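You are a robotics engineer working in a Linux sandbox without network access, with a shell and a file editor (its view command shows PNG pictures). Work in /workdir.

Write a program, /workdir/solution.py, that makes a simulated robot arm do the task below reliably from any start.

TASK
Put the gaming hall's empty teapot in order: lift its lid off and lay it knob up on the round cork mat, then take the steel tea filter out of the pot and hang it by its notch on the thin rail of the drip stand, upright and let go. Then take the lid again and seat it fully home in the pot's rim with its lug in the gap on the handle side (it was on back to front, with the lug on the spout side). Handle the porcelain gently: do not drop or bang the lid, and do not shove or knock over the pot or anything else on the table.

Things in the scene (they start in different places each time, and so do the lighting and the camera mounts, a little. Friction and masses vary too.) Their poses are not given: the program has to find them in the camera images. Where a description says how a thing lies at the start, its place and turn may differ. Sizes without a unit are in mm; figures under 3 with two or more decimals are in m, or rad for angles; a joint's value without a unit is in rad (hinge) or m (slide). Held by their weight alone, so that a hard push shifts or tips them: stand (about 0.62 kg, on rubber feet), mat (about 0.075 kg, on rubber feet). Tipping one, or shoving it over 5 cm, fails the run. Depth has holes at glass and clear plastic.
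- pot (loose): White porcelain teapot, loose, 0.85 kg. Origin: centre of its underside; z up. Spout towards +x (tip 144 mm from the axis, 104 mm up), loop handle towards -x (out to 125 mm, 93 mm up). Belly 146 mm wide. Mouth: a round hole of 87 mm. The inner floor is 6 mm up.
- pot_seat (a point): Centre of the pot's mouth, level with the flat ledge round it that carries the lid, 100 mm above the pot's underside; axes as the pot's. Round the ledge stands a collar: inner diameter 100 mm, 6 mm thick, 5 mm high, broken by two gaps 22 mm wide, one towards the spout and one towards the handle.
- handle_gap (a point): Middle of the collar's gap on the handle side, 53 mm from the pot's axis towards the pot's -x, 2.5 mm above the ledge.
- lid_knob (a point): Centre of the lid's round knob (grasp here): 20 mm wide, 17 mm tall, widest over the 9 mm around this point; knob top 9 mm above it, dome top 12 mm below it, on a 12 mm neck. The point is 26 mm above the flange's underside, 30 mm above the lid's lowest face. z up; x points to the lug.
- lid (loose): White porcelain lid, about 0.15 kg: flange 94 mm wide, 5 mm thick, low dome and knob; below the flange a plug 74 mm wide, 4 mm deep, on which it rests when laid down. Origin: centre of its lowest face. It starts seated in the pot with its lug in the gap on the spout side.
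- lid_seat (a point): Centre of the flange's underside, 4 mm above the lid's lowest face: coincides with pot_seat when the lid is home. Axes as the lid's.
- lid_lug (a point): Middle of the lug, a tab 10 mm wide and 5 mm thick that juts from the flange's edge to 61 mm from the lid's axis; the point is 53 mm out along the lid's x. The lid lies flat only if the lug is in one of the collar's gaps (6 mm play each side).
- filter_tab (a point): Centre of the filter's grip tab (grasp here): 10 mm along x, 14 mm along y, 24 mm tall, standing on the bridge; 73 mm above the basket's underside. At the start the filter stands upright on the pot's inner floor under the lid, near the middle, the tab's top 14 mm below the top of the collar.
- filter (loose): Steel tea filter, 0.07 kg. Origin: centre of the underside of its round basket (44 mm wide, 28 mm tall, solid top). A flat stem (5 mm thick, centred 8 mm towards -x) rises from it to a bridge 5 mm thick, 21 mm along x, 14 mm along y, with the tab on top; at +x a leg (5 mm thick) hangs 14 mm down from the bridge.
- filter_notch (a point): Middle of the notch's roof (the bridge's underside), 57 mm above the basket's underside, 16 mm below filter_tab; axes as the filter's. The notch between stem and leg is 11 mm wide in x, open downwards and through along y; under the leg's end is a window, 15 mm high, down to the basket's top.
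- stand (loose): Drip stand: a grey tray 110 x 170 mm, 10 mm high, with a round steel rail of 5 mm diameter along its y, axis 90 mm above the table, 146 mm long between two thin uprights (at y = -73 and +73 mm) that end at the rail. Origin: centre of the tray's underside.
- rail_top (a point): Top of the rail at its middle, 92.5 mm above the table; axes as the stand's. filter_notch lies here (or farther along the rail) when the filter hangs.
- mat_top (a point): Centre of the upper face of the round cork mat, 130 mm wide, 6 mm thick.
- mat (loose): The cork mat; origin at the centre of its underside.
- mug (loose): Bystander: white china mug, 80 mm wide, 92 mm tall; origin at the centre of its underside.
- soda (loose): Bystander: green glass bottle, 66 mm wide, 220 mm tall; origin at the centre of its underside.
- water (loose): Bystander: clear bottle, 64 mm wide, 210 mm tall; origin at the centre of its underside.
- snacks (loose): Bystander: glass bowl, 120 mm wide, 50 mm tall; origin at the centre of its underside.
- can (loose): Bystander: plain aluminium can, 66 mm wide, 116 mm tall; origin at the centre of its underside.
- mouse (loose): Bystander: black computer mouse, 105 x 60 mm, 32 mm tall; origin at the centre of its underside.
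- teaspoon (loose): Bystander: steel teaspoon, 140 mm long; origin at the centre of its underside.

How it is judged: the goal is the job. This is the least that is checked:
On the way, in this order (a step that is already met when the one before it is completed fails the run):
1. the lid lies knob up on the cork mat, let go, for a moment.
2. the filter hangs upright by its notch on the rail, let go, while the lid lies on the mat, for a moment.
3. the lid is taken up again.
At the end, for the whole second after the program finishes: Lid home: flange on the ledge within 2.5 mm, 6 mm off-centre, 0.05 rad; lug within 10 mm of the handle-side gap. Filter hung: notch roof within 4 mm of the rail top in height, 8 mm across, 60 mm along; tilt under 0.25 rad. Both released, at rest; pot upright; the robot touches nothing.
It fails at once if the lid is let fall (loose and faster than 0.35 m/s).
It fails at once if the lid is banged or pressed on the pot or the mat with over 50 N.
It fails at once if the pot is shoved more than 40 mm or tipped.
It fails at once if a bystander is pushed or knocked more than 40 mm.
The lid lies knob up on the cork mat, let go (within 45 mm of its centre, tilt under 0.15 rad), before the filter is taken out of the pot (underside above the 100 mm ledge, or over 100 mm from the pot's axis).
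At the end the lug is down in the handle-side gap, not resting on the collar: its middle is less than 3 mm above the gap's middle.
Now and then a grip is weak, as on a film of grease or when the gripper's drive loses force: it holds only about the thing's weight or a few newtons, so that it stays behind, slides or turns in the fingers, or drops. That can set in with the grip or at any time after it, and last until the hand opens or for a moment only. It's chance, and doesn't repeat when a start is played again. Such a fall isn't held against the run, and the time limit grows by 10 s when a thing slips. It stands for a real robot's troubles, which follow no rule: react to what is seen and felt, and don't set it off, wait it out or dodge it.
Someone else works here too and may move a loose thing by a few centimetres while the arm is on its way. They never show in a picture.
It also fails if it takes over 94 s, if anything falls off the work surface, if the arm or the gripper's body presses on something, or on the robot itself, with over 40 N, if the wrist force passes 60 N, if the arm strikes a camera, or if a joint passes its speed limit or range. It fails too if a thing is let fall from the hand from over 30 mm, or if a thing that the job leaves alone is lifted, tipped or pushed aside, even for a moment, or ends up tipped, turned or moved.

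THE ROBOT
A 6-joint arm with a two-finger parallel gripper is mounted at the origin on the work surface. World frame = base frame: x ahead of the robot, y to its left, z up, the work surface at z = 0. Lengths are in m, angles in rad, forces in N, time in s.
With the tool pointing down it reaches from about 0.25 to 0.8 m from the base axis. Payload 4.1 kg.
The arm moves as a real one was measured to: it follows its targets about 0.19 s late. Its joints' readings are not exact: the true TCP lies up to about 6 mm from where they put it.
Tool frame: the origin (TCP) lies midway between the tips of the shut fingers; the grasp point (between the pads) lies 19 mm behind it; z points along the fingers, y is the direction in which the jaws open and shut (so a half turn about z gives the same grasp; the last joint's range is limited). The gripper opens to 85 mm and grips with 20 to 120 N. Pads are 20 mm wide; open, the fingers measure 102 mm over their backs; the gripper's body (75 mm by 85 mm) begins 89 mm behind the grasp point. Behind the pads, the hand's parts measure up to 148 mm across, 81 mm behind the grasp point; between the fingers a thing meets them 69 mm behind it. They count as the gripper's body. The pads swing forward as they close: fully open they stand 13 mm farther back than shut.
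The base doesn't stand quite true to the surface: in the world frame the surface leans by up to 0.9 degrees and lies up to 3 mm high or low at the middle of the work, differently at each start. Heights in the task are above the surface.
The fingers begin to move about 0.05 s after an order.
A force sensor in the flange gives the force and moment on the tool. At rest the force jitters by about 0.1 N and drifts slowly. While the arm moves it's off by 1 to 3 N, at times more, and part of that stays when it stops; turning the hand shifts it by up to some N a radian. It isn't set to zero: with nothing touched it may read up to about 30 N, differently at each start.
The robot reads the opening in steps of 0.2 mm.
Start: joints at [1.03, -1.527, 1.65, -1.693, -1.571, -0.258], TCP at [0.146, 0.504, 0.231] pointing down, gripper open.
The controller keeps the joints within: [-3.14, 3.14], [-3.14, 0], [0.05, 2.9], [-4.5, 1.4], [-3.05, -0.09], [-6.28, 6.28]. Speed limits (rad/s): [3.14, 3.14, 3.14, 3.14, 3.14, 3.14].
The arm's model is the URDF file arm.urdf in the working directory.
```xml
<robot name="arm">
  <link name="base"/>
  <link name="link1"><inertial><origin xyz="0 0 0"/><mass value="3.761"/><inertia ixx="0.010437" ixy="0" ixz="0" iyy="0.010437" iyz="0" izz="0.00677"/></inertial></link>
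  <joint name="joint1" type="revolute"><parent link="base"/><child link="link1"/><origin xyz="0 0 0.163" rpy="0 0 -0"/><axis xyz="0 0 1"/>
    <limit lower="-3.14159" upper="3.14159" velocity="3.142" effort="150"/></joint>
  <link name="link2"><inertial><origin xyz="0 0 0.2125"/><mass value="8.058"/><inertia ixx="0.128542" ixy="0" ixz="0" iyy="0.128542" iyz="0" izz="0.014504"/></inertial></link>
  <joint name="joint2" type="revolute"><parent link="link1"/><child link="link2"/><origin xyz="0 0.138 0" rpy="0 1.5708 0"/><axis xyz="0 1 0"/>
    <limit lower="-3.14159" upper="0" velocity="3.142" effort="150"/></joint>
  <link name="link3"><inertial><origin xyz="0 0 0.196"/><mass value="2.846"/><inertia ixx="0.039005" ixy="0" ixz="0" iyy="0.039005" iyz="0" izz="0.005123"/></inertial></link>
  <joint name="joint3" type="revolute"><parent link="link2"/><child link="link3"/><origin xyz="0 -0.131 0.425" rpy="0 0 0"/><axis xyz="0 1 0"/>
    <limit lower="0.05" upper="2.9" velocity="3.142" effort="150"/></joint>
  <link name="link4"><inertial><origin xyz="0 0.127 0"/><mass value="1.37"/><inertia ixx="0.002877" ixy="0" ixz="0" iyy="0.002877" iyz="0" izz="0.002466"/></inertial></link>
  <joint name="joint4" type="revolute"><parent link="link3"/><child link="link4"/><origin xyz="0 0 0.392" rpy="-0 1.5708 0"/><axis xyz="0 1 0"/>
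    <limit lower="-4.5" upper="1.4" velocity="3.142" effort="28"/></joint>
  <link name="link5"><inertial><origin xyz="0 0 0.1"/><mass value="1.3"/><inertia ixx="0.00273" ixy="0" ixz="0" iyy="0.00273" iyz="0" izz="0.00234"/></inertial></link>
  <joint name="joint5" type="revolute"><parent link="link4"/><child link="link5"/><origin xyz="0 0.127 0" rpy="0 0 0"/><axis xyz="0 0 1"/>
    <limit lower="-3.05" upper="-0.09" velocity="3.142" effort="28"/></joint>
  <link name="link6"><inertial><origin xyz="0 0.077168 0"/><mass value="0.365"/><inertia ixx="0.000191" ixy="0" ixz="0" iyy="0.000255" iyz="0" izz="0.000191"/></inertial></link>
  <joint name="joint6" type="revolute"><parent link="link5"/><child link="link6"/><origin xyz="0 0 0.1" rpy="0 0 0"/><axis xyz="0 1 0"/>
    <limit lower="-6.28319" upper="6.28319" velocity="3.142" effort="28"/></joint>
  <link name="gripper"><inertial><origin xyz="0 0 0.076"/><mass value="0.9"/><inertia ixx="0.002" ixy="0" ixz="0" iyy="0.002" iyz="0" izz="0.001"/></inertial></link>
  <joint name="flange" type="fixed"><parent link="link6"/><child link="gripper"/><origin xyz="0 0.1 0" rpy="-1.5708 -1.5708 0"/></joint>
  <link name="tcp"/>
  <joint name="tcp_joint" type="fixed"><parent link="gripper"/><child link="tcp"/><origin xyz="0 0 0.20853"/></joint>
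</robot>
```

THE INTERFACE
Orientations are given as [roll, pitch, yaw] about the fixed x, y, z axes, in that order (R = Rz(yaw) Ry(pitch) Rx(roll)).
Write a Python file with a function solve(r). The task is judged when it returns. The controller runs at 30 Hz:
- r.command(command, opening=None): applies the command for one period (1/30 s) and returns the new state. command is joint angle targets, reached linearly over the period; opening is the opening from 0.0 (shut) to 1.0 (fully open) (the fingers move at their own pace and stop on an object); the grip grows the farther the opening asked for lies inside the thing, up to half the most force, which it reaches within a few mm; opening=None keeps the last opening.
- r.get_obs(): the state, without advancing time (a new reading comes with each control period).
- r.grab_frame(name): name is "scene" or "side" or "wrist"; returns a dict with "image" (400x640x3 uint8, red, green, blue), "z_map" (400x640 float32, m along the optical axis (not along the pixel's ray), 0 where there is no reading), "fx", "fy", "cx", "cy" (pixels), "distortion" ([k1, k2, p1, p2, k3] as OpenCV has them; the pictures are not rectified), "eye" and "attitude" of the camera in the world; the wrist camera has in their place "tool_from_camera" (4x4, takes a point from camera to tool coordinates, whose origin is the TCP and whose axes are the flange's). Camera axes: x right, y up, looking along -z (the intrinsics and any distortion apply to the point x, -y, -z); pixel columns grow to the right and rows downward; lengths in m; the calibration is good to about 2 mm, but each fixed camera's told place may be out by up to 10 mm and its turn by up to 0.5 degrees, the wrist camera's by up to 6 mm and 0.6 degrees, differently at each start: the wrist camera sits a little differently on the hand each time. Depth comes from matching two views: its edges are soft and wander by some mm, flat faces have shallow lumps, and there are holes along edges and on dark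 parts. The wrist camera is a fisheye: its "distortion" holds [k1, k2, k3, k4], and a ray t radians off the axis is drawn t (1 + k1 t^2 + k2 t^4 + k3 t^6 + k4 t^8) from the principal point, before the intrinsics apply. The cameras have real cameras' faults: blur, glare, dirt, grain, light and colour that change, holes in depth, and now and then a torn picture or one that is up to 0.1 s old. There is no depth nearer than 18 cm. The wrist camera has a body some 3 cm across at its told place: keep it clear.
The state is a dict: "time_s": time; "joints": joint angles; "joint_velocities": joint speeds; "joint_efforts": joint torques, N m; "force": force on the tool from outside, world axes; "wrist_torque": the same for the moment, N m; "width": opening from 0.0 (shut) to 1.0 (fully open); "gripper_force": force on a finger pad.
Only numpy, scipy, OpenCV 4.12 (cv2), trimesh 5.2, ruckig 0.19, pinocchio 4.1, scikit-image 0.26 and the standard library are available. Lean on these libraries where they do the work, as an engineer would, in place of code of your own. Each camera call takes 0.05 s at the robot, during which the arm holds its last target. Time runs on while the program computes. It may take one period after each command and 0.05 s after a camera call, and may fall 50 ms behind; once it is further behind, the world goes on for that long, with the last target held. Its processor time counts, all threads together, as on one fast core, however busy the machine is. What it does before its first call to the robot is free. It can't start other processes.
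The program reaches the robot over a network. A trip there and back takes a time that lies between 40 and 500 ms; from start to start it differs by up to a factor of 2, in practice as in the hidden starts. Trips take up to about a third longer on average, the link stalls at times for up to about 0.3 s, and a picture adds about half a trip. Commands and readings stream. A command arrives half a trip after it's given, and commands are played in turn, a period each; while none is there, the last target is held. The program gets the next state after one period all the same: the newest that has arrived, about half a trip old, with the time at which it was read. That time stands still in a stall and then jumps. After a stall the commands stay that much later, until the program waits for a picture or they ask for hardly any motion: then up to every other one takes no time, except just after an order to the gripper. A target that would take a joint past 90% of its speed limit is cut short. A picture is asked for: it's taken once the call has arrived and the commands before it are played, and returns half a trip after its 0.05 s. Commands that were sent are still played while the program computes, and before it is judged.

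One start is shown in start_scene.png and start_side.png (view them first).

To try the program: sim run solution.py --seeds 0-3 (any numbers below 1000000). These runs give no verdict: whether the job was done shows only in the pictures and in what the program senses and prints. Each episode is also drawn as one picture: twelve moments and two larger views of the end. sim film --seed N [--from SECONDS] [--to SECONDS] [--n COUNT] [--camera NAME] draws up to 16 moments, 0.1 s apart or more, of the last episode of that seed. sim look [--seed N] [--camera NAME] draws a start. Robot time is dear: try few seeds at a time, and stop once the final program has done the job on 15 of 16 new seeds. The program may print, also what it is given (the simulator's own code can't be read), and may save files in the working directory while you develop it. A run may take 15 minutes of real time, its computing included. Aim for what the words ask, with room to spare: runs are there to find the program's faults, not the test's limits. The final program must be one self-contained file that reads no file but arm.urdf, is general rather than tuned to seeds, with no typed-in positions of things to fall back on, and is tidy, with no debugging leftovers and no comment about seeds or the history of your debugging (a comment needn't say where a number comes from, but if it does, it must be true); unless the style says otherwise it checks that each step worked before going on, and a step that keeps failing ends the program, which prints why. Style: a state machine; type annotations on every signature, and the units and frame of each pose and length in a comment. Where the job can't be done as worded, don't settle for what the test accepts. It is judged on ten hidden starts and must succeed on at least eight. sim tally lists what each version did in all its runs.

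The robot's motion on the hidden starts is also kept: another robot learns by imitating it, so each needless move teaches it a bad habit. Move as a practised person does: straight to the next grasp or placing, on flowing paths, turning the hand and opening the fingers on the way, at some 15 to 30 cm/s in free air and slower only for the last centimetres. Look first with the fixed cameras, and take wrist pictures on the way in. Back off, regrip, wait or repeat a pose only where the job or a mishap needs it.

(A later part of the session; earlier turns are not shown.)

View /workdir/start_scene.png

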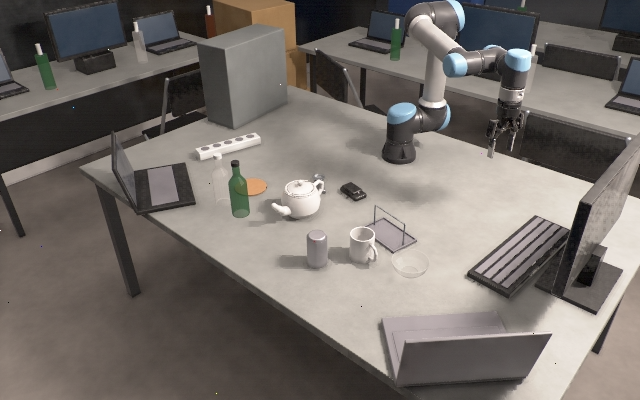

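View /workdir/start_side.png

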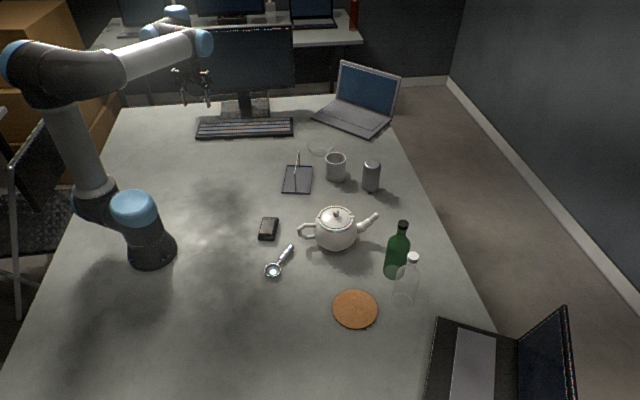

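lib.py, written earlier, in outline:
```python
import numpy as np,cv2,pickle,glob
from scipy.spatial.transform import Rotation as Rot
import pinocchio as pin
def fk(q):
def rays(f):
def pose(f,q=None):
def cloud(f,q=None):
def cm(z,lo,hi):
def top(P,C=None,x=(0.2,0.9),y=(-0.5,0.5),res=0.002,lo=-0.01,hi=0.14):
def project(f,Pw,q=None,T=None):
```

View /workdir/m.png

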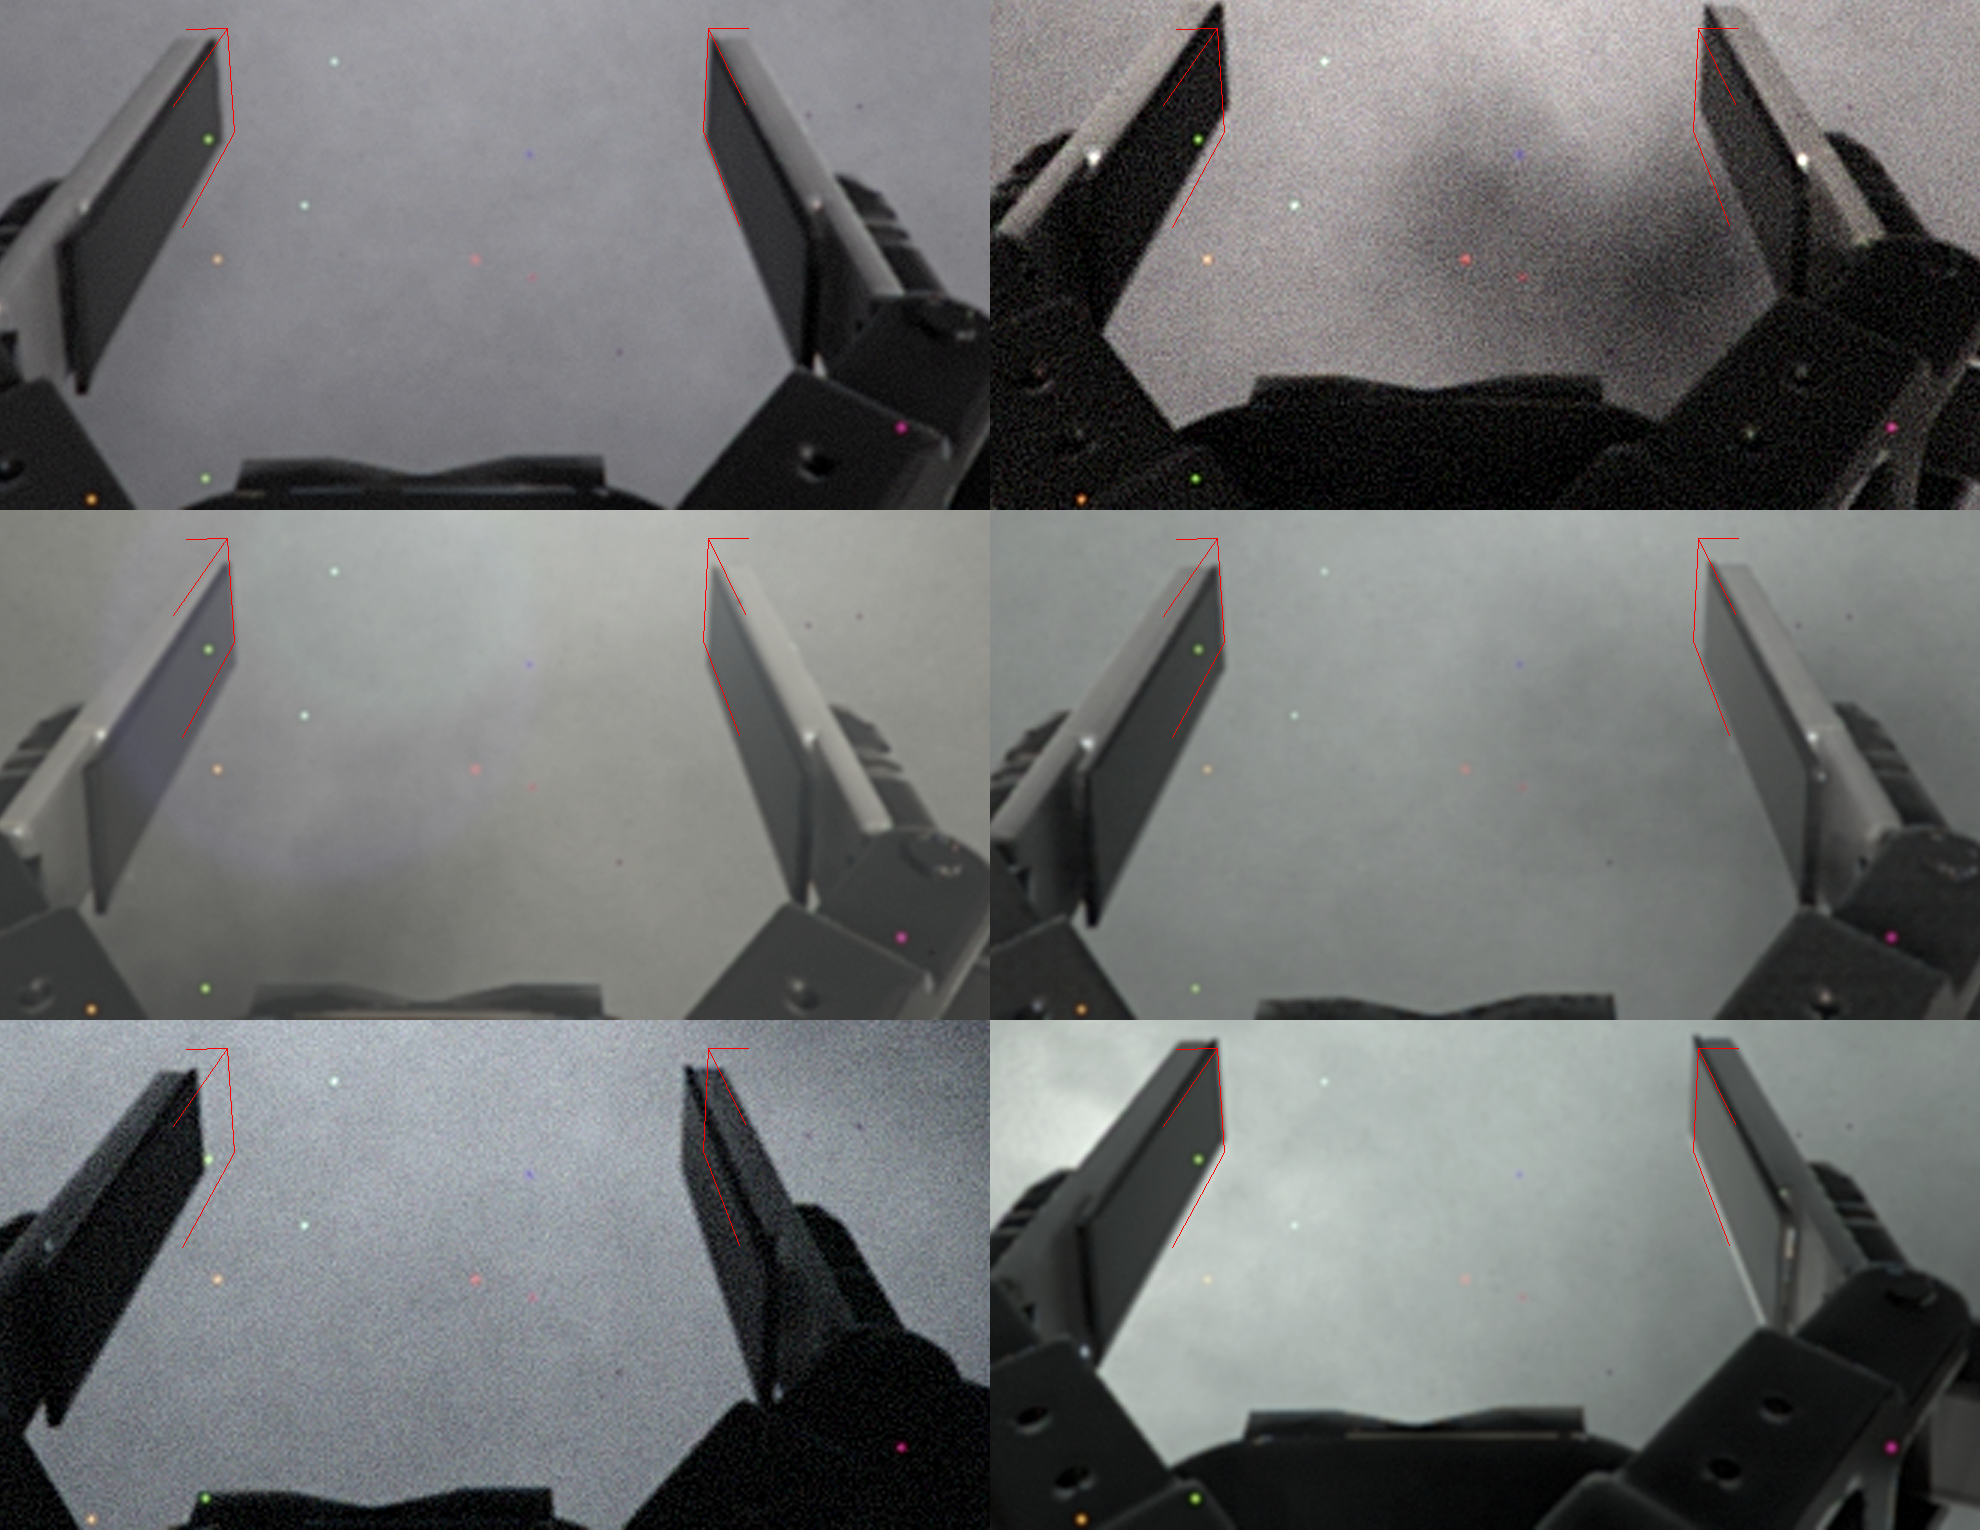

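```bash
cd /workdir; mkdir -p src; cat > src/a_base.py <<'E'
"""Teapot job: lid onto the mat, filter onto the rail, lid back with its lug on the handle side.

Units are m, rad, N and s. Frames:
  world   the robot's base frame, z up
  tool    origin at the TCP, z along the fingers, y along the jaws, wrist camera on the +x side
  hand    the tool frame turned upright: same origin and x, but z up
A "pose" is [x, y, z, yaw] in the world frame; for the hand it is the TCP and the heading of the
tool's x axis, the fingers pointing straight down.
"""
from __future__ import annotations

from dataclasses import dataclass
from enum import Enum, auto
from typing import Any, Callable

import cv2
import numpy as np
import pinocchio as pin
from scipy import ndimage, optimize
from scipy.spatial.transform import Rotation

Array = np.ndarray
cv2.setNumThreads(1)

PERIOD = 1 / 30                 # s, one control step
STROKE = 0.085                  # m, full opening of the jaws


class StepFailed(Exception):
    """A step cannot be done; the message says why."""


def wrap(angle: Any, period: float = 2 * np.pi) -> Any:
    """The angle (rad) brought into +-period/2."""
    return (angle + period / 2) % period - period / 2


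def heading(yaw: float) -> Array:
    """Horizontal unit vector [x, y] at the given yaw (rad)."""
    return np.array([np.cos(yaw), np.sin(yaw)])


def turn_z(yaw: float) -> Array:
    """Rotation matrix about z (rad)."""
    c, s = np.cos(yaw), np.sin(yaw)
    return np.array([[c, -s, 0], [s, c, 0], [0, 0, 1.0]])


def to_local(points: Array, pose: Array) -> Array:
    """Points (m, ...x3) expressed in the frame of a pose [x, y, z, yaw] given in the points' frame."""
    return (points - pose[:3]) @ turn_z(pose[3])


def from_local(points: Array, pose: Array) -> Array:
    """Inverse of to_local (m)."""
    return points @ turn_z(pose[3]).T + pose[:3]


# ---------------------------------------------------------------- cameras

class Lens:
    """Pixel <-> ray mapping of one camera (camera frame: x right, y up, looking along -z)."""

    def __init__(self, frame: dict) -> None:
        self.focal = np.array([frame["fx"], frame["fy"]])       # px
        self.centre = np.array([frame["cx"], frame["cy"]])      # px
        self.k = np.asarray(frame["distortion"], float)
        rows, cols = frame["z_map"].shape
        x = ((np.arange(cols) - self.centre[0]) / self.focal[0]).astype(np.float32)[None, :]
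        y = ((np.arange(rows) - self.centre[1]) / self.focal[1]).astype(np.float32)[:, None]
        ideal = np.linspace(1e-6, 1.3, 300)
        drawn = ideal * self.stretch(ideal)
        scale = np.interp(np.hypot(x, y), drawn, ideal / drawn).astype(np.float32)
        self.rays = np.dstack([x * scale, -y * scale, -np.ones_like(scale)])    # per m of depth

    def stretch(self, radius: Array) -> Array:
        """Radial distortion factor at an undistorted, normalised image radius."""
        k = self.k
        if len(k) == 4:
            t = np.arctan(radius)
            t2 = t * t
            return t * (1 + t2 * (k[0] + t2 * (k[1] + t2 * (k[2] + t2 * k[3])))) / radius
        r2 = radius * radius
        return 1 + r2 * (k[0] + r2 * (k[1] + r2 * k[4]))

    def project(self, points: Array, mount: Array) -> Array:
        """Pixels [column, row] of points (m); mount (4x4) takes camera coordinates to the points' frame."""
        p = (points - mount[:3, 3]) @ mount[:3, :3]
        flat = np.stack([-p[..., 0], p[..., 1]], -1) / p[..., 2:]
        radius = np.clip(np.hypot(flat[..., :1], flat[..., 1:]), 1e-9, 1.3)
        return flat * self.stretch(radius) * self.focal + self.centre


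@dataclass
class View:
    """One picture together with where it was taken from."""
    lens: Lens
    image: Array        # RGB
    depth: Array        # m along the optical axis, 0 in holes
    mount: Array        # 4x4, camera -> world (m)

    def cloud(self, step: int = 1) -> Array:
        """The valid depth readings of every step-th pixel as points (m, world)."""
        depth = self.depth[::step, ::step]
        valid = depth > 0
        local = self.lens.rays[::step, ::step][valid] * depth[valid][:, None]
        return local @ self.mount[:3, :3].T + self.mount[:3, 3]

    def sample(self, picture: Array, points: Array) -> Array:
        """A per-pixel array read where a 2-D grid of points (m, world) is seen."""
        pixels = self.lens.project(points, self.mount).astype(np.float32)
        return cv2.remap(picture, pixels, None, cv2.INTER_LINEAR, borderMode=cv2.BORDER_REPLICATE)


def fixed_view(frame: dict) -> View:
    """The picture of a fixed camera, at its told place."""
    mount = np.eye(4)
    mount[:3, :3] = Rotation.from_euler("xyz", frame["attitude"]).as_matrix()
    mount[:3, 3] = frame["eye"]
    return View(Lens(frame), frame["image"], frame["z_map"], mount)


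def log_grey(image: Array, blur: float) -> Array:
    """Logarithm of the blurred (px) brightness, in which edges look alike in any light."""
    grey = cv2.cvtColor(cv2.medianBlur(np.ascontiguousarray(image), 3).astype(np.float32), cv2.COLOR_RGB2GRAY)
    return np.log(cv2.GaussianBlur(grey, (0, 0), blur) + 4)


def fit_table(points: Array) -> Array:
    """The work surface z = a x + b y + c as [a, b, c] (m, world), from points that mostly lie on it."""
    near = points[np.abs(points[:, 2]) < 0.05]
    if len(near) < 100:
        raise StepFailed("the table is not to be seen in the depth picture")
    near = near[::1 + len(near) // 3000]
    basis = np.c_[near[:, :2], np.ones(len(near))]
    plane = np.array([0, 0, np.median(near[:, 2])])
    for _ in range(6):
        error = np.abs(near[:, 2] - basis @ plane)
        keep = error < 2.5 * np.median(error) + 1e-4
        plane = np.linalg.lstsq(basis[keep], near[keep, 2], rcond=None)[0]
    return plane


def table_z(plane: Array, points: Array) -> Array:
    """Height (m, world) of the work surface under points (m, world)."""
    return points[..., 0] * plane[0] + points[..., 1] * plane[1] + plane[2]


PAD_HALF = 0.0105               # m, half the width of a pad as the camera sees it
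OPEN_TIP = -0.013               # m, tool z of the finger tips when fully open


def calibrate_wrist(lens: Lens, frame: dict) -> Array:
    """The wrist camera's mount (4x4, camera -> tool, m), corrected by the outline of the fully open pads."""
    told = np.asarray(frame["tool_from_camera"], float)
    share = np.linspace(0.12, 0.88, 12)[:, None]
    points, along = [], []                                      # m, tool frame
    for y in (-STROKE / 2, STROKE / 2):
        corner = np.array([-PAD_HALF, y, OPEN_TIP])
        for edge in (np.array([2 * PAD_HALF, 0, 0]), np.array([0, 0, -0.030])):
            points.append(corner + share * edge)
            along.append(np.tile(edge * 0.01, (len(share), 1)))
    points, along = np.vstack(points), np.vstack(along)
    told_pixels = lens.project(points, told)
    tangent = lens.project(points + along, told) - told_pixels
    normal = tangent[:, ::-1] * [1, -1] / np.linalg.norm(tangent, axis=1, keepdims=True)
    normal *= np.sign(normal[:, :1] * (told_pixels[:, 0].mean() - told_pixels[:, :1]))
    grey = log_grey(frame["image"], 0.8)
    slope = [cv2.Sobel(grey, cv2.CV_32F, dx, 1 - dx) for dx in (1, 0)]

    def contrast(pixels: Array) -> Array:
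        """Rise in brightness from pad to background at pixels (... x points x 2)."""
        at = [pixels[..., 1], pixels[..., 0]]
        rise = sum(ndimage.map_coordinates(s, at, order=1) * normal[:, i] for i, s in enumerate(slope))
        return np.sqrt(np.abs(rise)) * np.where(rise > 0, 1.0, 0.6)

    def moved(shift: Array) -> Array:
        """The told mount shifted (m, tool frame)."""
        mount = told.copy()
        mount[:3, 3] += shift
        return mount

    def score(shifts: Array) -> Array:
        """Mean edge contrast for each of several shifts of the camera (m, tool frame)."""
        return contrast(lens.project(points - shifts[:, None], told)).mean(axis=1)

    best = np.zeros(3)
    for reach, counts in ((0.009, (19, 19, 7)), (0.0015, (9, 9, 9)), (0.0004, (5, 5, 5))):
        axes = np.meshgrid(*(np.linspace(-reach, reach, n) for n in counts))
        shifts = best + np.stack(axes, -1).reshape(-1, 3) @ told[:3, [1, 0, 2]].T
        best = shifts[np.argmax(score(shifts))]
    return moved(best)


# ---------------------------------------------------------------- first look, with the fixed cameras

CELL = 0.004                                    # m, cell of the top-down maps
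MAP_X = np.arange(0.20, 0.90, CELL)             # m, world: the part of the table within reach
MAP_Y = np.arange(-0.52, 0.52, CELL)


@dataclass
class Layout:
    """Rough places of the things (m, world)."""
    pot: Array          # [x, y]
    mat: Array          # [x, y]
    stand: Array        # [x, y]
    rail_yaw: float     # rad, direction of the rail
    tall: Array         # n x 3, points on everything that stands over 60 mm high


def disc(radius: float, size: float) -> Array:
    """Averaging kernel over a disc (m) in a square map patch of the given half size (m)."""
    axis = np.arange(-round(size / CELL), round(size / CELL) + 1) * CELL
    inside = (np.hypot(axis[:, None], axis[None, :]) <= radius).astype(np.float32)
    return inside / inside.sum()


def peak(score: Array) -> Array:
    """Place [x, y] (m, world) of a top-down map's highest cell."""
    i, j = np.unravel_index(np.argmax(score), score.shape)
    return np.array([MAP_X[i], MAP_Y[j]])


def survey(views: list[View]) -> Layout:
    """Find the pot by its bulk, the mat by its colour and the stand by the dark rim of its tray."""
    grid = np.dstack([*np.meshgrid(MAP_X, MAP_Y, indexing="ij"), np.zeros((len(MAP_X), len(MAP_Y)))])
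    bulk, cork, rim = (np.zeros(grid.shape[:2], np.float32) for _ in range(3))
    tall = []
    for view in views:
        points = view.cloud()
        points = points[(points[:, 0] > MAP_X[0]) & (points[:, 0] < MAP_X[-1])
                        & (points[:, 1] > MAP_Y[0]) & (points[:, 1] < MAP_Y[-1])]
        points[:, 2] -= table_z(fit_table(points), points)
        tall.append(points[(points[:, 2] > 0.06) & (points[:, 2] < 0.24)])
        cells = ((points[(points[:, 2] > 0.085) & (points[:, 2] < 0.145), :2] - grid[0, 0, :2]) / CELL + 0.5).astype(int)
        seen = np.zeros_like(bulk)
        seen[cells[:, 0], cells[:, 1]] = 1
        bulk += cv2.morphologyEx(seen, cv2.MORPH_CLOSE, np.ones((3, 3)))
        colour = np.log(view.sample(view.image, grid + [0, 0, 0.006]).astype(np.float32) + 8)
        warmth = colour[..., 0] - colour[..., 2]
        cork += np.clip(warmth - np.median(warmth), 0, 0.5)
        dark = cv2.morphologyEx(colour.mean(axis=2), cv2.MORPH_BLACKHAT, np.ones((5, 5)))
        rim += np.minimum(dark, 0.3)

    pot = peak(cv2.filter2D(bulk, -1, disc(0.055, 0.055)))
    mat = peak(cv2.filter2D(cork, -1, 2 * disc(0.062, 0.08) - disc(0.08, 0.08)))
    axis = np.arange(-28, 29) * CELL
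    patch = np.dstack([*np.meshgrid(axis, axis, indexing="ij"), np.zeros((len(axis), len(axis)))])
    best = (-np.inf, pot, 0.0)
    for yaw in np.arange(0, np.pi, np.pi / 30):
        local = np.abs(patch @ turn_z(yaw))
        off_rim = np.maximum(local[..., 0] - 0.084, local[..., 1] - 0.054)
        line, band = np.exp(-(off_rim / 0.005) ** 2), np.exp(-(off_rim / 0.014) ** 2)
        score = cv2.filter2D(rim, -1, (line / line.sum() - 0.8 * band / band.sum()).astype(np.float32))
        if score.max() > best[0]:
            best = (score.max(), peak(score), yaw)
    return Layout(pot, mat, best[1], best[2], np.vstack(tall))
E
cat > t1.py <<'E'
exec(open('src/a_base.py').read())
import lib,glob,pickle,time
ims=[];ims2=[]
for fn in sorted(glob.glob('data/g_*')):
    d=pickle.load(open(fn,'rb'));t=time.process_time()
    L=survey([fixed_view(d[n][0]) for n in('scene','side')]);t1=time.process_time()
    im=lib.ortho(d['side'][0])
    px=lambda p:(int((p[1]+.5)/.002),int((p[0]-.2)/.002))
    cv2.circle(im,px(L.pot),36,(0,0,255));cv2.circle(im,px(L.mat),32,(0,255,0));cv2.line(im,px(L.stand-.085*heading(L.rail_yaw)),px(L.stand+.085*heading(L.rail_yaw)),(255,0,0))
    ims.append(im)
    for f in d['wrist']:
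        ln=Lens(f);m=calibrate_wrist(ln,f);print(fn,((m-f['tool_from_camera'])[:3,3]*1e3).round(2))
    print(t1-t,(time.process_time()-t1)/2)
    im=f['image'][...,::-1].astype(float);im=np.clip(im/np.median(im)*128,0,255).astype(np.uint8)
    im=cv2.resize(im,None,fx=3,fy=3,interpolation=cv2.INTER_CUBIC)
    hw=PAD_HALF;zt=OPEN_TIP;g=.0425;E=[]
    for s in(-1,1):E+=[([-hw,s*g,zt],[hw,s*g,zt]),([-hw,s*g,zt],[-hw,s*g,zt-0.0375]),([hw,s*g,zt],[hw,s*g,zt-0.0375]),([hw,s*g,zt],[hw,s*(g+.007),zt]),([hw,s*g,zt-.0375],[-hw,s*g,zt-.0375])]
    for a,b in ln.project(np.array(E),m): cv2.line(im,tuple((a*3+1.5).astype(int)),tuple((b*3+1.5).astype(int)),(0,0,255))
    ims2.append(im[680:1020,540:1340])
cv2.imwrite('m.png',np.vstack([np.hstack(ims[i:i+3]) for i in (0,3)]))
cv2.imwrite('m2.png',np.vstack([np.hstack(ims2[i:i+2]) for i in (0,2,4)]))
E
OMP_NUM_THREADS=1 python t1.py
```

View /workdir/m.png

View /workdir/m2.png

```text
data/g_381864.pkl [-2.27  0.63  5.8 ]
data/g_381864.pkl [-2.27  0.63  5.8 ]
0.11516387 0.031989480000000015
data/g_397310.pkl [-5.8  -0.8   0.12]
data/g_397310.pkl [-5.75 -0.8  -0.05]
0.10146347 0.03017183000000001
data/g_411006.pkl [ 2.83 -0.38  1.78]
data/g_411006.pkl [ 2.83 -0.38  1.78]
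0.09761043999999997 0.026840395000000017
data/g_416782.pkl [ 1.42 -1.    4.68]
data/g_416782.pkl [ 1.42 -1.    4.68]
0.09120121999999986 0.027018089999999995
data/g_428235.pkl [0.91 4.43 4.17]
data/g_428235.pkl [1.02 4.63 3.79]
0.09597122000000002 0.026631815000000003
data/g_440348.pkl [-3.2   0.18 -1.08]
data/g_440348.pkl [-3.2   0.18 -1.08]
0.0984260400000001 0.027138829499999906
```

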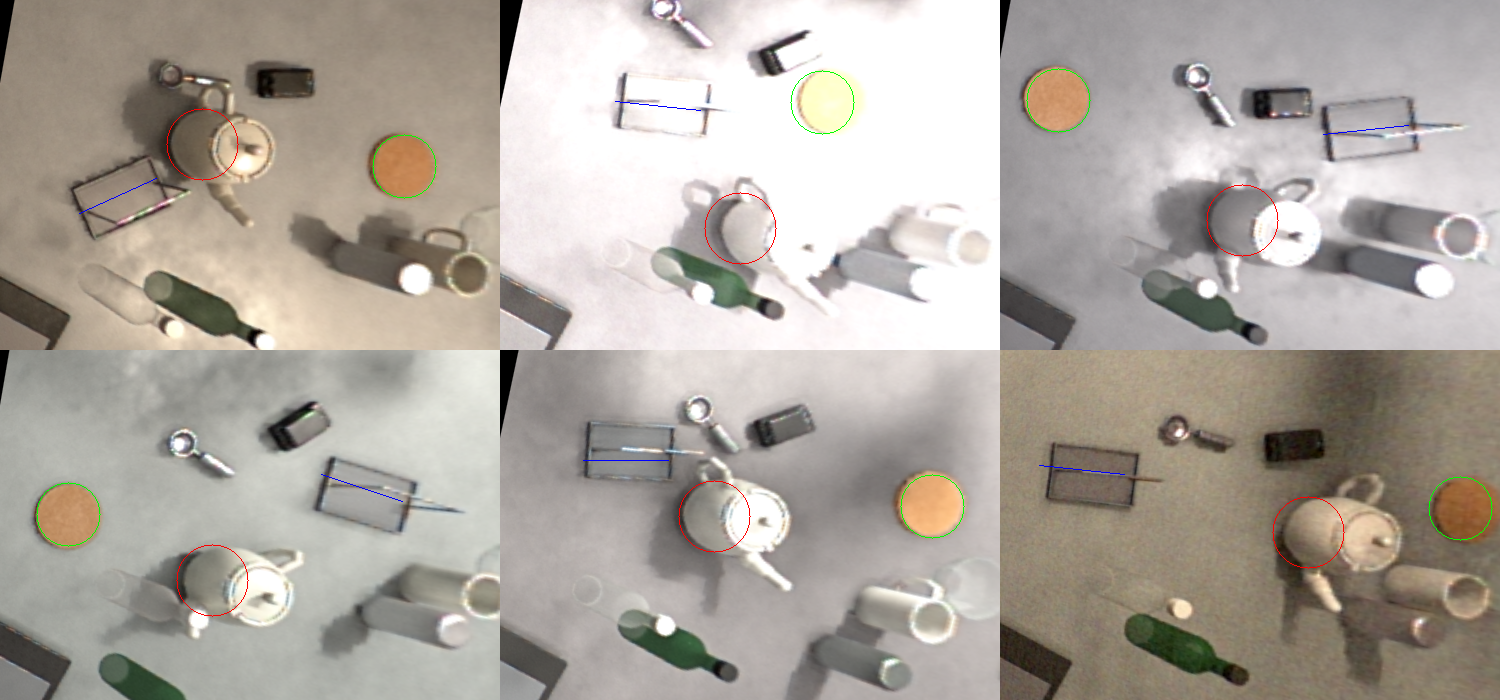

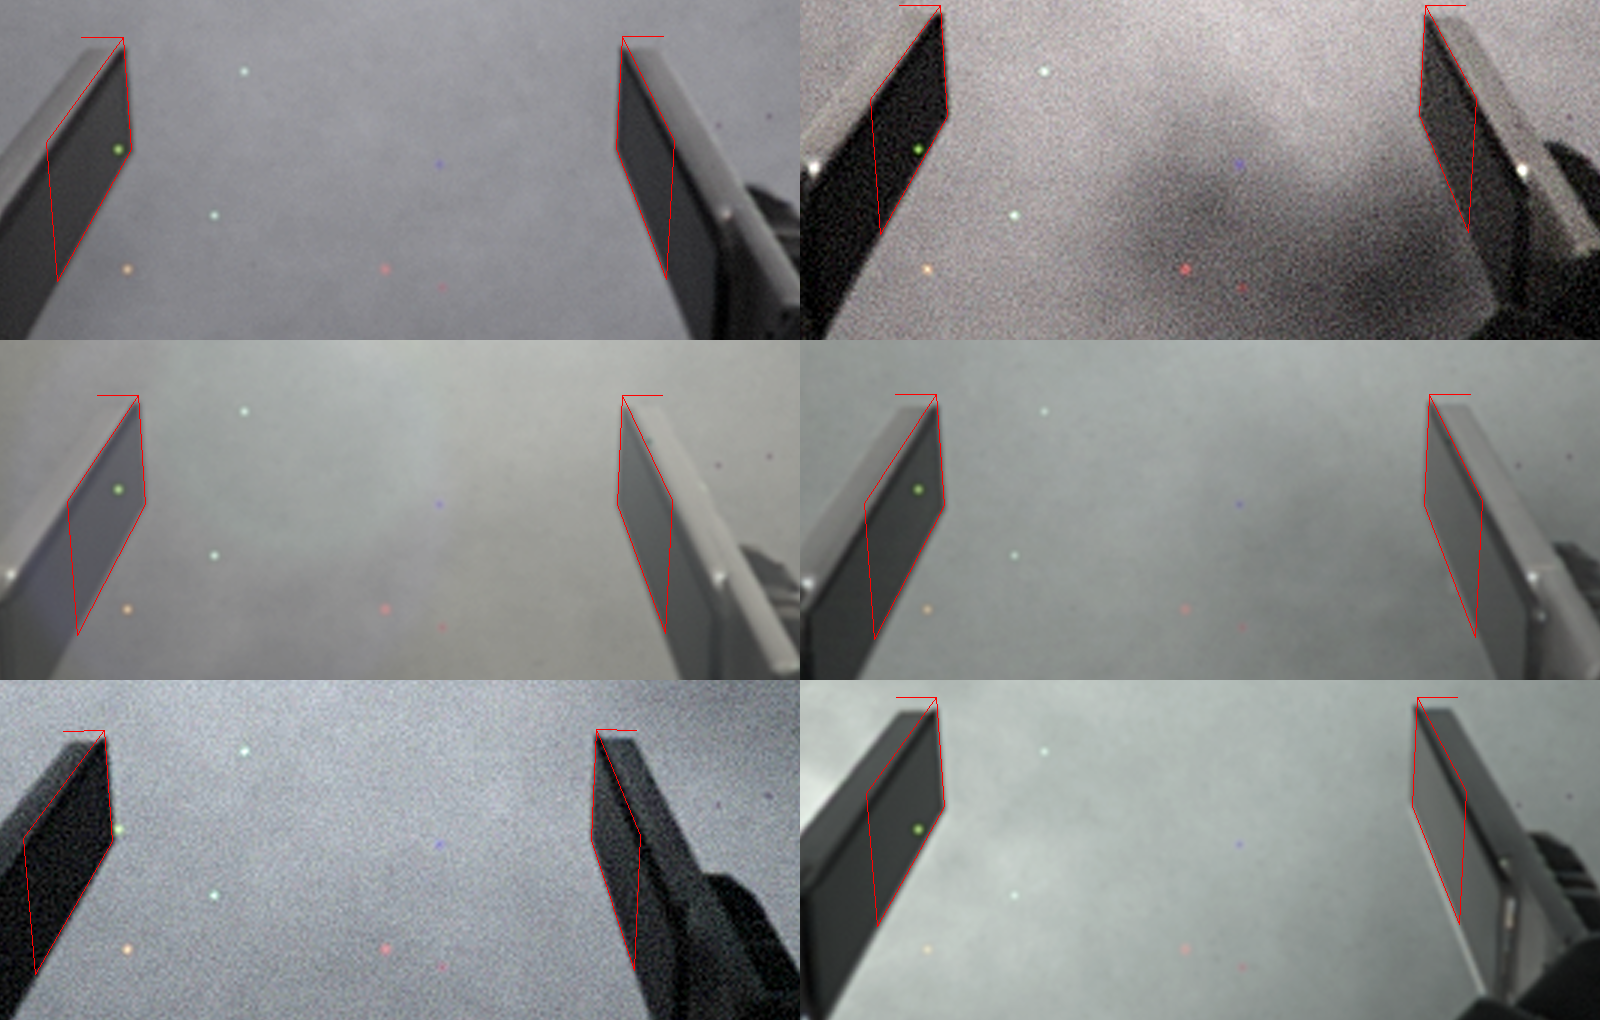

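```bash
cd /workdir; sed -i 's/^PAD_HALF = 0.0105 .*/PAD_HALF = 0.010                # m, half the width of a pad/; s/np.array(\[0, 0, -0.030\])/np.array([0, 0, -0.050])/' src/a_base.py
cat > src/c_arm.py <<'E'


# ---------------------------------------------------------------- the arm

@dataclass
class Stroke:
    """A smooth displacement of the hand. Strokes that overlap in time add up to one flowing path."""
    shift: Array        # [dx, dy, dz, dyaw] (m, rad, world)
    duration: float     # s
    ramp: float         # share of the duration spent speeding up, and again slowing down
    age: float = 0.0    # s, negative until it begins

    def done(self) -> float:
        """Share of the shift made so far."""
        t = min(max(self.age / self.duration, 0.0), 1.0)
        edge = min(t, 1 - t)
        if edge < self.ramp:
            part = (edge - self.ramp / np.pi * np.sin(np.pi * edge / self.ramp)) / 2
        else:
            part = edge - self.ramp / 2
        part /= 1 - self.ramp
        return part if t < 0.5 else 1 - part


class Arm:
    """Streams hand poses to the robot, and keeps what it senses."""

    def __init__(self, robot: Any) -> None:
        self.model = pin.buildModelFromUrdf("arm.urdf")
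        self.data = self.model.createData()
        self.tcp = self.model.getFrameId("tcp")
        self.robot = robot
        self.state = robot.get_obs()
        self.joints = np.array(self.state["joints"], float)     # rad, last target
        tool = self.tool(self.joints)
        self.origin = np.r_[tool[:3, 3], np.arctan2(tool[1, 0], tool[0, 0])]    # hand pose before the strokes
        self.strokes: list[Stroke] = []
        self.opening = STROKE                                   # m, ordered
        self.forces = [np.array(self.state["force"], float)]    # N, world

    def tool(self, joints: Array) -> Array:
        """The tool frame (4x4, tool -> world, m) at the given joint angles."""
        pin.framesForwardKinematics(self.model, self.data, np.asarray(joints, float))
        return self.data.oMf[self.tcp].homogeneous.copy()

    def solve_joints(self, pose: Array) -> Array:
        """Joint angles for a hand pose (world), next to the last target."""
        goal = turn_z(pose[3]) @ np.diag([1.0, -1.0, -1.0])
        joints = self.joints.copy()
        for _ in range(20):
            tool = self.tool(joints)
            error = np.r_[pose[:3] - tool[:3, 3], pin.log3(goal @ tool[:3, :3].T)]
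            if np.abs(error).max() < 1e-6:
                return joints
            jacobian = pin.computeFrameJacobian(self.model, self.data, joints, self.tcp, pin.LOCAL_WORLD_ALIGNED)
            joints = joints + np.linalg.solve(jacobian, error)
        raise StepFailed(f"the hand cannot reach {pose.round(3)}")

    @property
    def target(self) -> Array:
        """The hand pose (world) being ordered now."""
        return self.origin + sum(s.shift * s.done() for s in self.strokes)

    @property
    def goal(self) -> Array:
        """The hand pose (world) at which the planned strokes end."""
        return self.origin + sum(s.shift for s in self.strokes)

    @property
    def pose(self) -> Array:
        """The hand pose (world) by the latest joint readings."""
        tool = self.tool(self.state["joints"])
        yaw = self.target[3]
        return np.r_[tool[:3, 3], yaw + wrap(np.arctan2(tool[1, 0], tool[0, 0]) - yaw)]

    @property
    def gap(self) -> float:
        """The measured opening of the jaws (m)."""
        return self.state["width"] * STROKE

    @property
    def time_left(self) -> float:
        """Time (s) until the planned strokes end."""
        return max((s.duration - s.age for s in self.strokes), default=0.0)

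    def force(self, samples: int = 2) -> Array:
        """Mean of the latest force readings (N, world; not zeroed)."""
        return np.mean(self.forces[-samples:], axis=0)

    def plan(self, pose: Array, duration: float, delay: float = 0.0, ramp: float = 0.5) -> None:
        """Add a stroke that takes the goal to a hand pose (world), beginning after a delay (s)."""
        self.strokes.append(Stroke(pose - self.goal, duration, ramp, -delay))

    def halt(self, pose: Array) -> None:
        """Drop the planned strokes and hold a hand pose (world)."""
        self.origin, self.strokes = pose.copy(), []

    def tick(self) -> None:
        """Play one control period."""
        for stroke in self.strokes:
            stroke.age += PERIOD
        self.origin = self.origin + sum(s.shift for s in self.strokes if s.age >= s.duration)
        self.strokes = [s for s in self.strokes if s.age < s.duration]
        self.joints = self.solve_joints(self.target)
        self.state = self.robot.command(self.joints, self.opening / STROKE)
        self.forces.append(np.array(self.state["force"], float))

    def wait(self, duration: float) -> None:
        """Play on for a time (s)."""
        for _ in range(round(duration / PERIOD)):
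            self.tick()

    def run(self, until_left: float = 0.0) -> None:
        """Play the strokes until no more than the given time (s) is left of them."""
        while self.time_left > until_left:
            self.tick()
E
cat > rec.py <<'E'

import pickle as _pk, time as _tm
class _Rec:
    def __init__(s,r): s.r=r; s.log=[]; s.frames=[]; s.notes=[]; s.o=None
    def get_obs(s): s.o=s.r.get_obs(); return s.o
    def command(s,q,opening=None):
        s.o=s.r.command(q,opening); s.log.append((np.array(q),opening,s.o)); return s.o
    def grab_frame(s,n):
        b=s.o; f=s.r.grab_frame(n); s.frames.append(dict(name=n,f=f,before=b,after=s.r.get_obs(),i=len(s.log))); return f
_solve=solve
def solve(r):
    rec=_Rec(r); globals()['REC']=rec
    try: _solve(rec)
    finally:
        tag='%s_%d'%(PREFIX,abs([f for f in rec.frames if f['name']=='side'][0]['f']['eye'][0])*1e6)
        print('saved',tag,'t=%.1f'%rec.o['time_s'])
        _pk.dump(dict(log=rec.log,frames=rec.frames,notes=rec.notes),open('data/%s.pkl'%tag,'wb'))
E
cat > ex1.py <<'E'
PREFIX='e1'
def solve(r):
    a=Arm(r)
    L=survey([fixed_view(r.grab_frame(n)) for n in('scene','side')])
    f=r.grab_frame('wrist');ln=Lens(f);mt=calibrate_wrist(ln,f)
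    def look():
        a.run();a.wait(.35);f=r.grab_frame('wrist');a.state=r.get_obs()
        return View(ln,f['image'],f['z_map'],a.tool(a.state['joints'])@mt)
    def knob(v,c):
        p=v.cloud();pl=fit_table(p);h=p[:,2]-table_z(pl,p)
        k=p[(np.hypot(*(p[:,:2]-c).T)<.05)&(h>.127)&(h<.14)];return np.median(k,0),pl
    y0=a.origin[3];a.opening=.045
    a.plan(np.r_[L.pot,.24,y0],2.2);v=look();k,pl=knob(v,L.pot);print(k,pl)
    for yaw in (y0,y0+1.57,y0+3.14):
        a.plan(np.r_[k[:2],.18,yaw],1.2);v=look();k,pl=knob(v,k[:2]);print(k,pl)
    z0=table_z(pl,k)
    yaw=y0+1.57
    a.plan(np.r_[k[:2],.17,yaw],1.2);v=look();k,pl=knob(v,k[:2]);print(k,pl)
    a.plan(np.r_[k[:2],z0+.119,yaw],1.);look();a.opening=.005;a.wait(.8);print('gap',a.gap,a.state['gripper_force']);look()
    a.plan(np.r_[k[:2],.17,yaw],1.);look()
    a.plan(np.r_[L.mat,.17,yaw-1.57],1.6);v=look();pl=fit_table(v.cloud());zm=table_z(pl,L.mat)
    a.plan(np.r_[L.mat,zm+.07,yaw-1.57],1.);look()
    a.plan(np.r_[L.mat,zm+.035,yaw-1.57],.8);a.run();a.wait(.3);f0=a.force(4)
    a.plan(np.r_[L.mat,zm+.015,yaw-1.57],2.5,ramp=.05)
    while a.time_left>0 and a.force(1)[2]-f0[2]<3:a.tick()
    print('contact',a.pose[2]-zm,a.target[2]-zm);a.halt(a.pose);a.wait(.5);a.opening=.045;a.wait(.6)
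    a.plan(np.r_[L.mat,zm+.08,yaw-1.57],.8);look()
    a.plan(np.r_[L.mat,.17,yaw-1.57],.8);a.run(.3)
    a.opening=.035
    for yaw in (y0,y0+.8,y0+1.57):
        a.plan(np.r_[k[:2],.14,yaw],1.6 if yaw==y0 else .8);look()
    a.plan(np.r_[k[:2],z0+.108,yaw],.8);look()
    a.plan(np.r_[k[:2],.19,yaw],.8);a.run(.2)
    a.plan(np.r_[L.stand,.19,L.rail_yaw],1.6);look()
    a.plan(np.r_[L.stand,.14,L.rail_yaw],.8);look()
E
cat src/a_base.py src/c_arm.py ex1.py rec.py > run.py; sim run run.py --seeds 1,2,5
```

```text
seed 1: ran (34.05 s, 0.12 s of it while the program computed)
  peaks (forces smoothed over 0.04 s; joint_speed as a share of its limit): {'wrist_N': 13.1, 'joint_speed': 0.89}
  printed:
    [ 0.53059096 -0.07506072  0.13575773] [-0.00320512 -0.0033997   0.00408155]
    [ 0.53001996 -0.07564933  0.13605088] [-0.00324925 -0.00313429  0.00390131]
    [ 0.52980111 -0.07532552  0.13592271] [ 0.0015877  -0.00382297  0.00130147]
    [ 0.52980952 -0.07581573  0.13591451] [0.00194031 0.00116051 0.00150582]
    [ 0.52954836 -0.07577808  0.13587225] [ 0.00156224 -0.00380747  0.00127616]
    gap 0.014258899297423886 61.659474818443414
    contact 0.029876087701099764 0.027947368421052634
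    saved e1_428235 t=32.7
seed 2: ran (33.98 s, 0.11 s of it while the program computed)
  peaks (forces smoothed over 0.04 s; joint_speed as a share of its limit): {'wrist_N': 32.35, 'joint_speed': 0.77}; upsets: ['mat was moved 19 mm at 15.3 s']
  printed:
    [ 0.63503149 -0.03830467  0.13318369] [ 0.01948711  0.01068918 -0.01187126]
    [ 0.63454915 -0.0388107   0.13393096] [ 0.01954228  0.01029734 -0.01183992]
    [ 0.63429058 -0.03774102  0.13384732] [ 0.01593735  0.01663192 -0.00933723]
    [ 0.63350389 -0.03782153  0.1339775 ] [ 0.00945607  0.01322062 -0.00536766]
    [ 0.6339653  -0.03817977  0.13417131] [ 0.01633001  0.0164887  -0.00957275]
    gap 0.014504742388758783 61.44909574193207
    contact 0.0296996290855557 0.026543859649122807
    saved e1_411006 t=32.7
seed 5: ran (33.6 s, 0.17 s of it while the program computed)
  peaks (forces smoothed over 0.04 s; joint_speed as a share of its limit): {'wrist_N': 10.34, 'joint_speed': 0.77}
  printed:
    [ 0.66238365 -0.0123617   0.13275934] [ 0.01277643  0.01448178 -0.00938557]
    [ 0.66330775 -0.01198361  0.13308499] [ 0.01261799  0.01420004 -0.0092792 ]
    [ 0.66296195 -0.01081496  0.13273208] [ 0.01196106  0.01593538 -0.00881674]
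    [ 0.66118063 -0.01144536  0.13310205] [ 0.01023428  0.0150399  -0.0076895 ]
    [ 0.6629667  -0.01168677  0.13331584] [ 0.01178643  0.01588473 -0.00863634]
    gap 0.014504742388758783 61.25172368134372
    contact 0.030025894580578374 0.028228070175438595
    saved e1_397310 t=32.2
seed 1 drawn, picture: /workdir/pics/film_9_1.png
seed 2 drawn, picture: /workdir/pics/film_9_2.png
seed 5 drawn, picture: /workdir/pics/film_9_5.png
3 run
```

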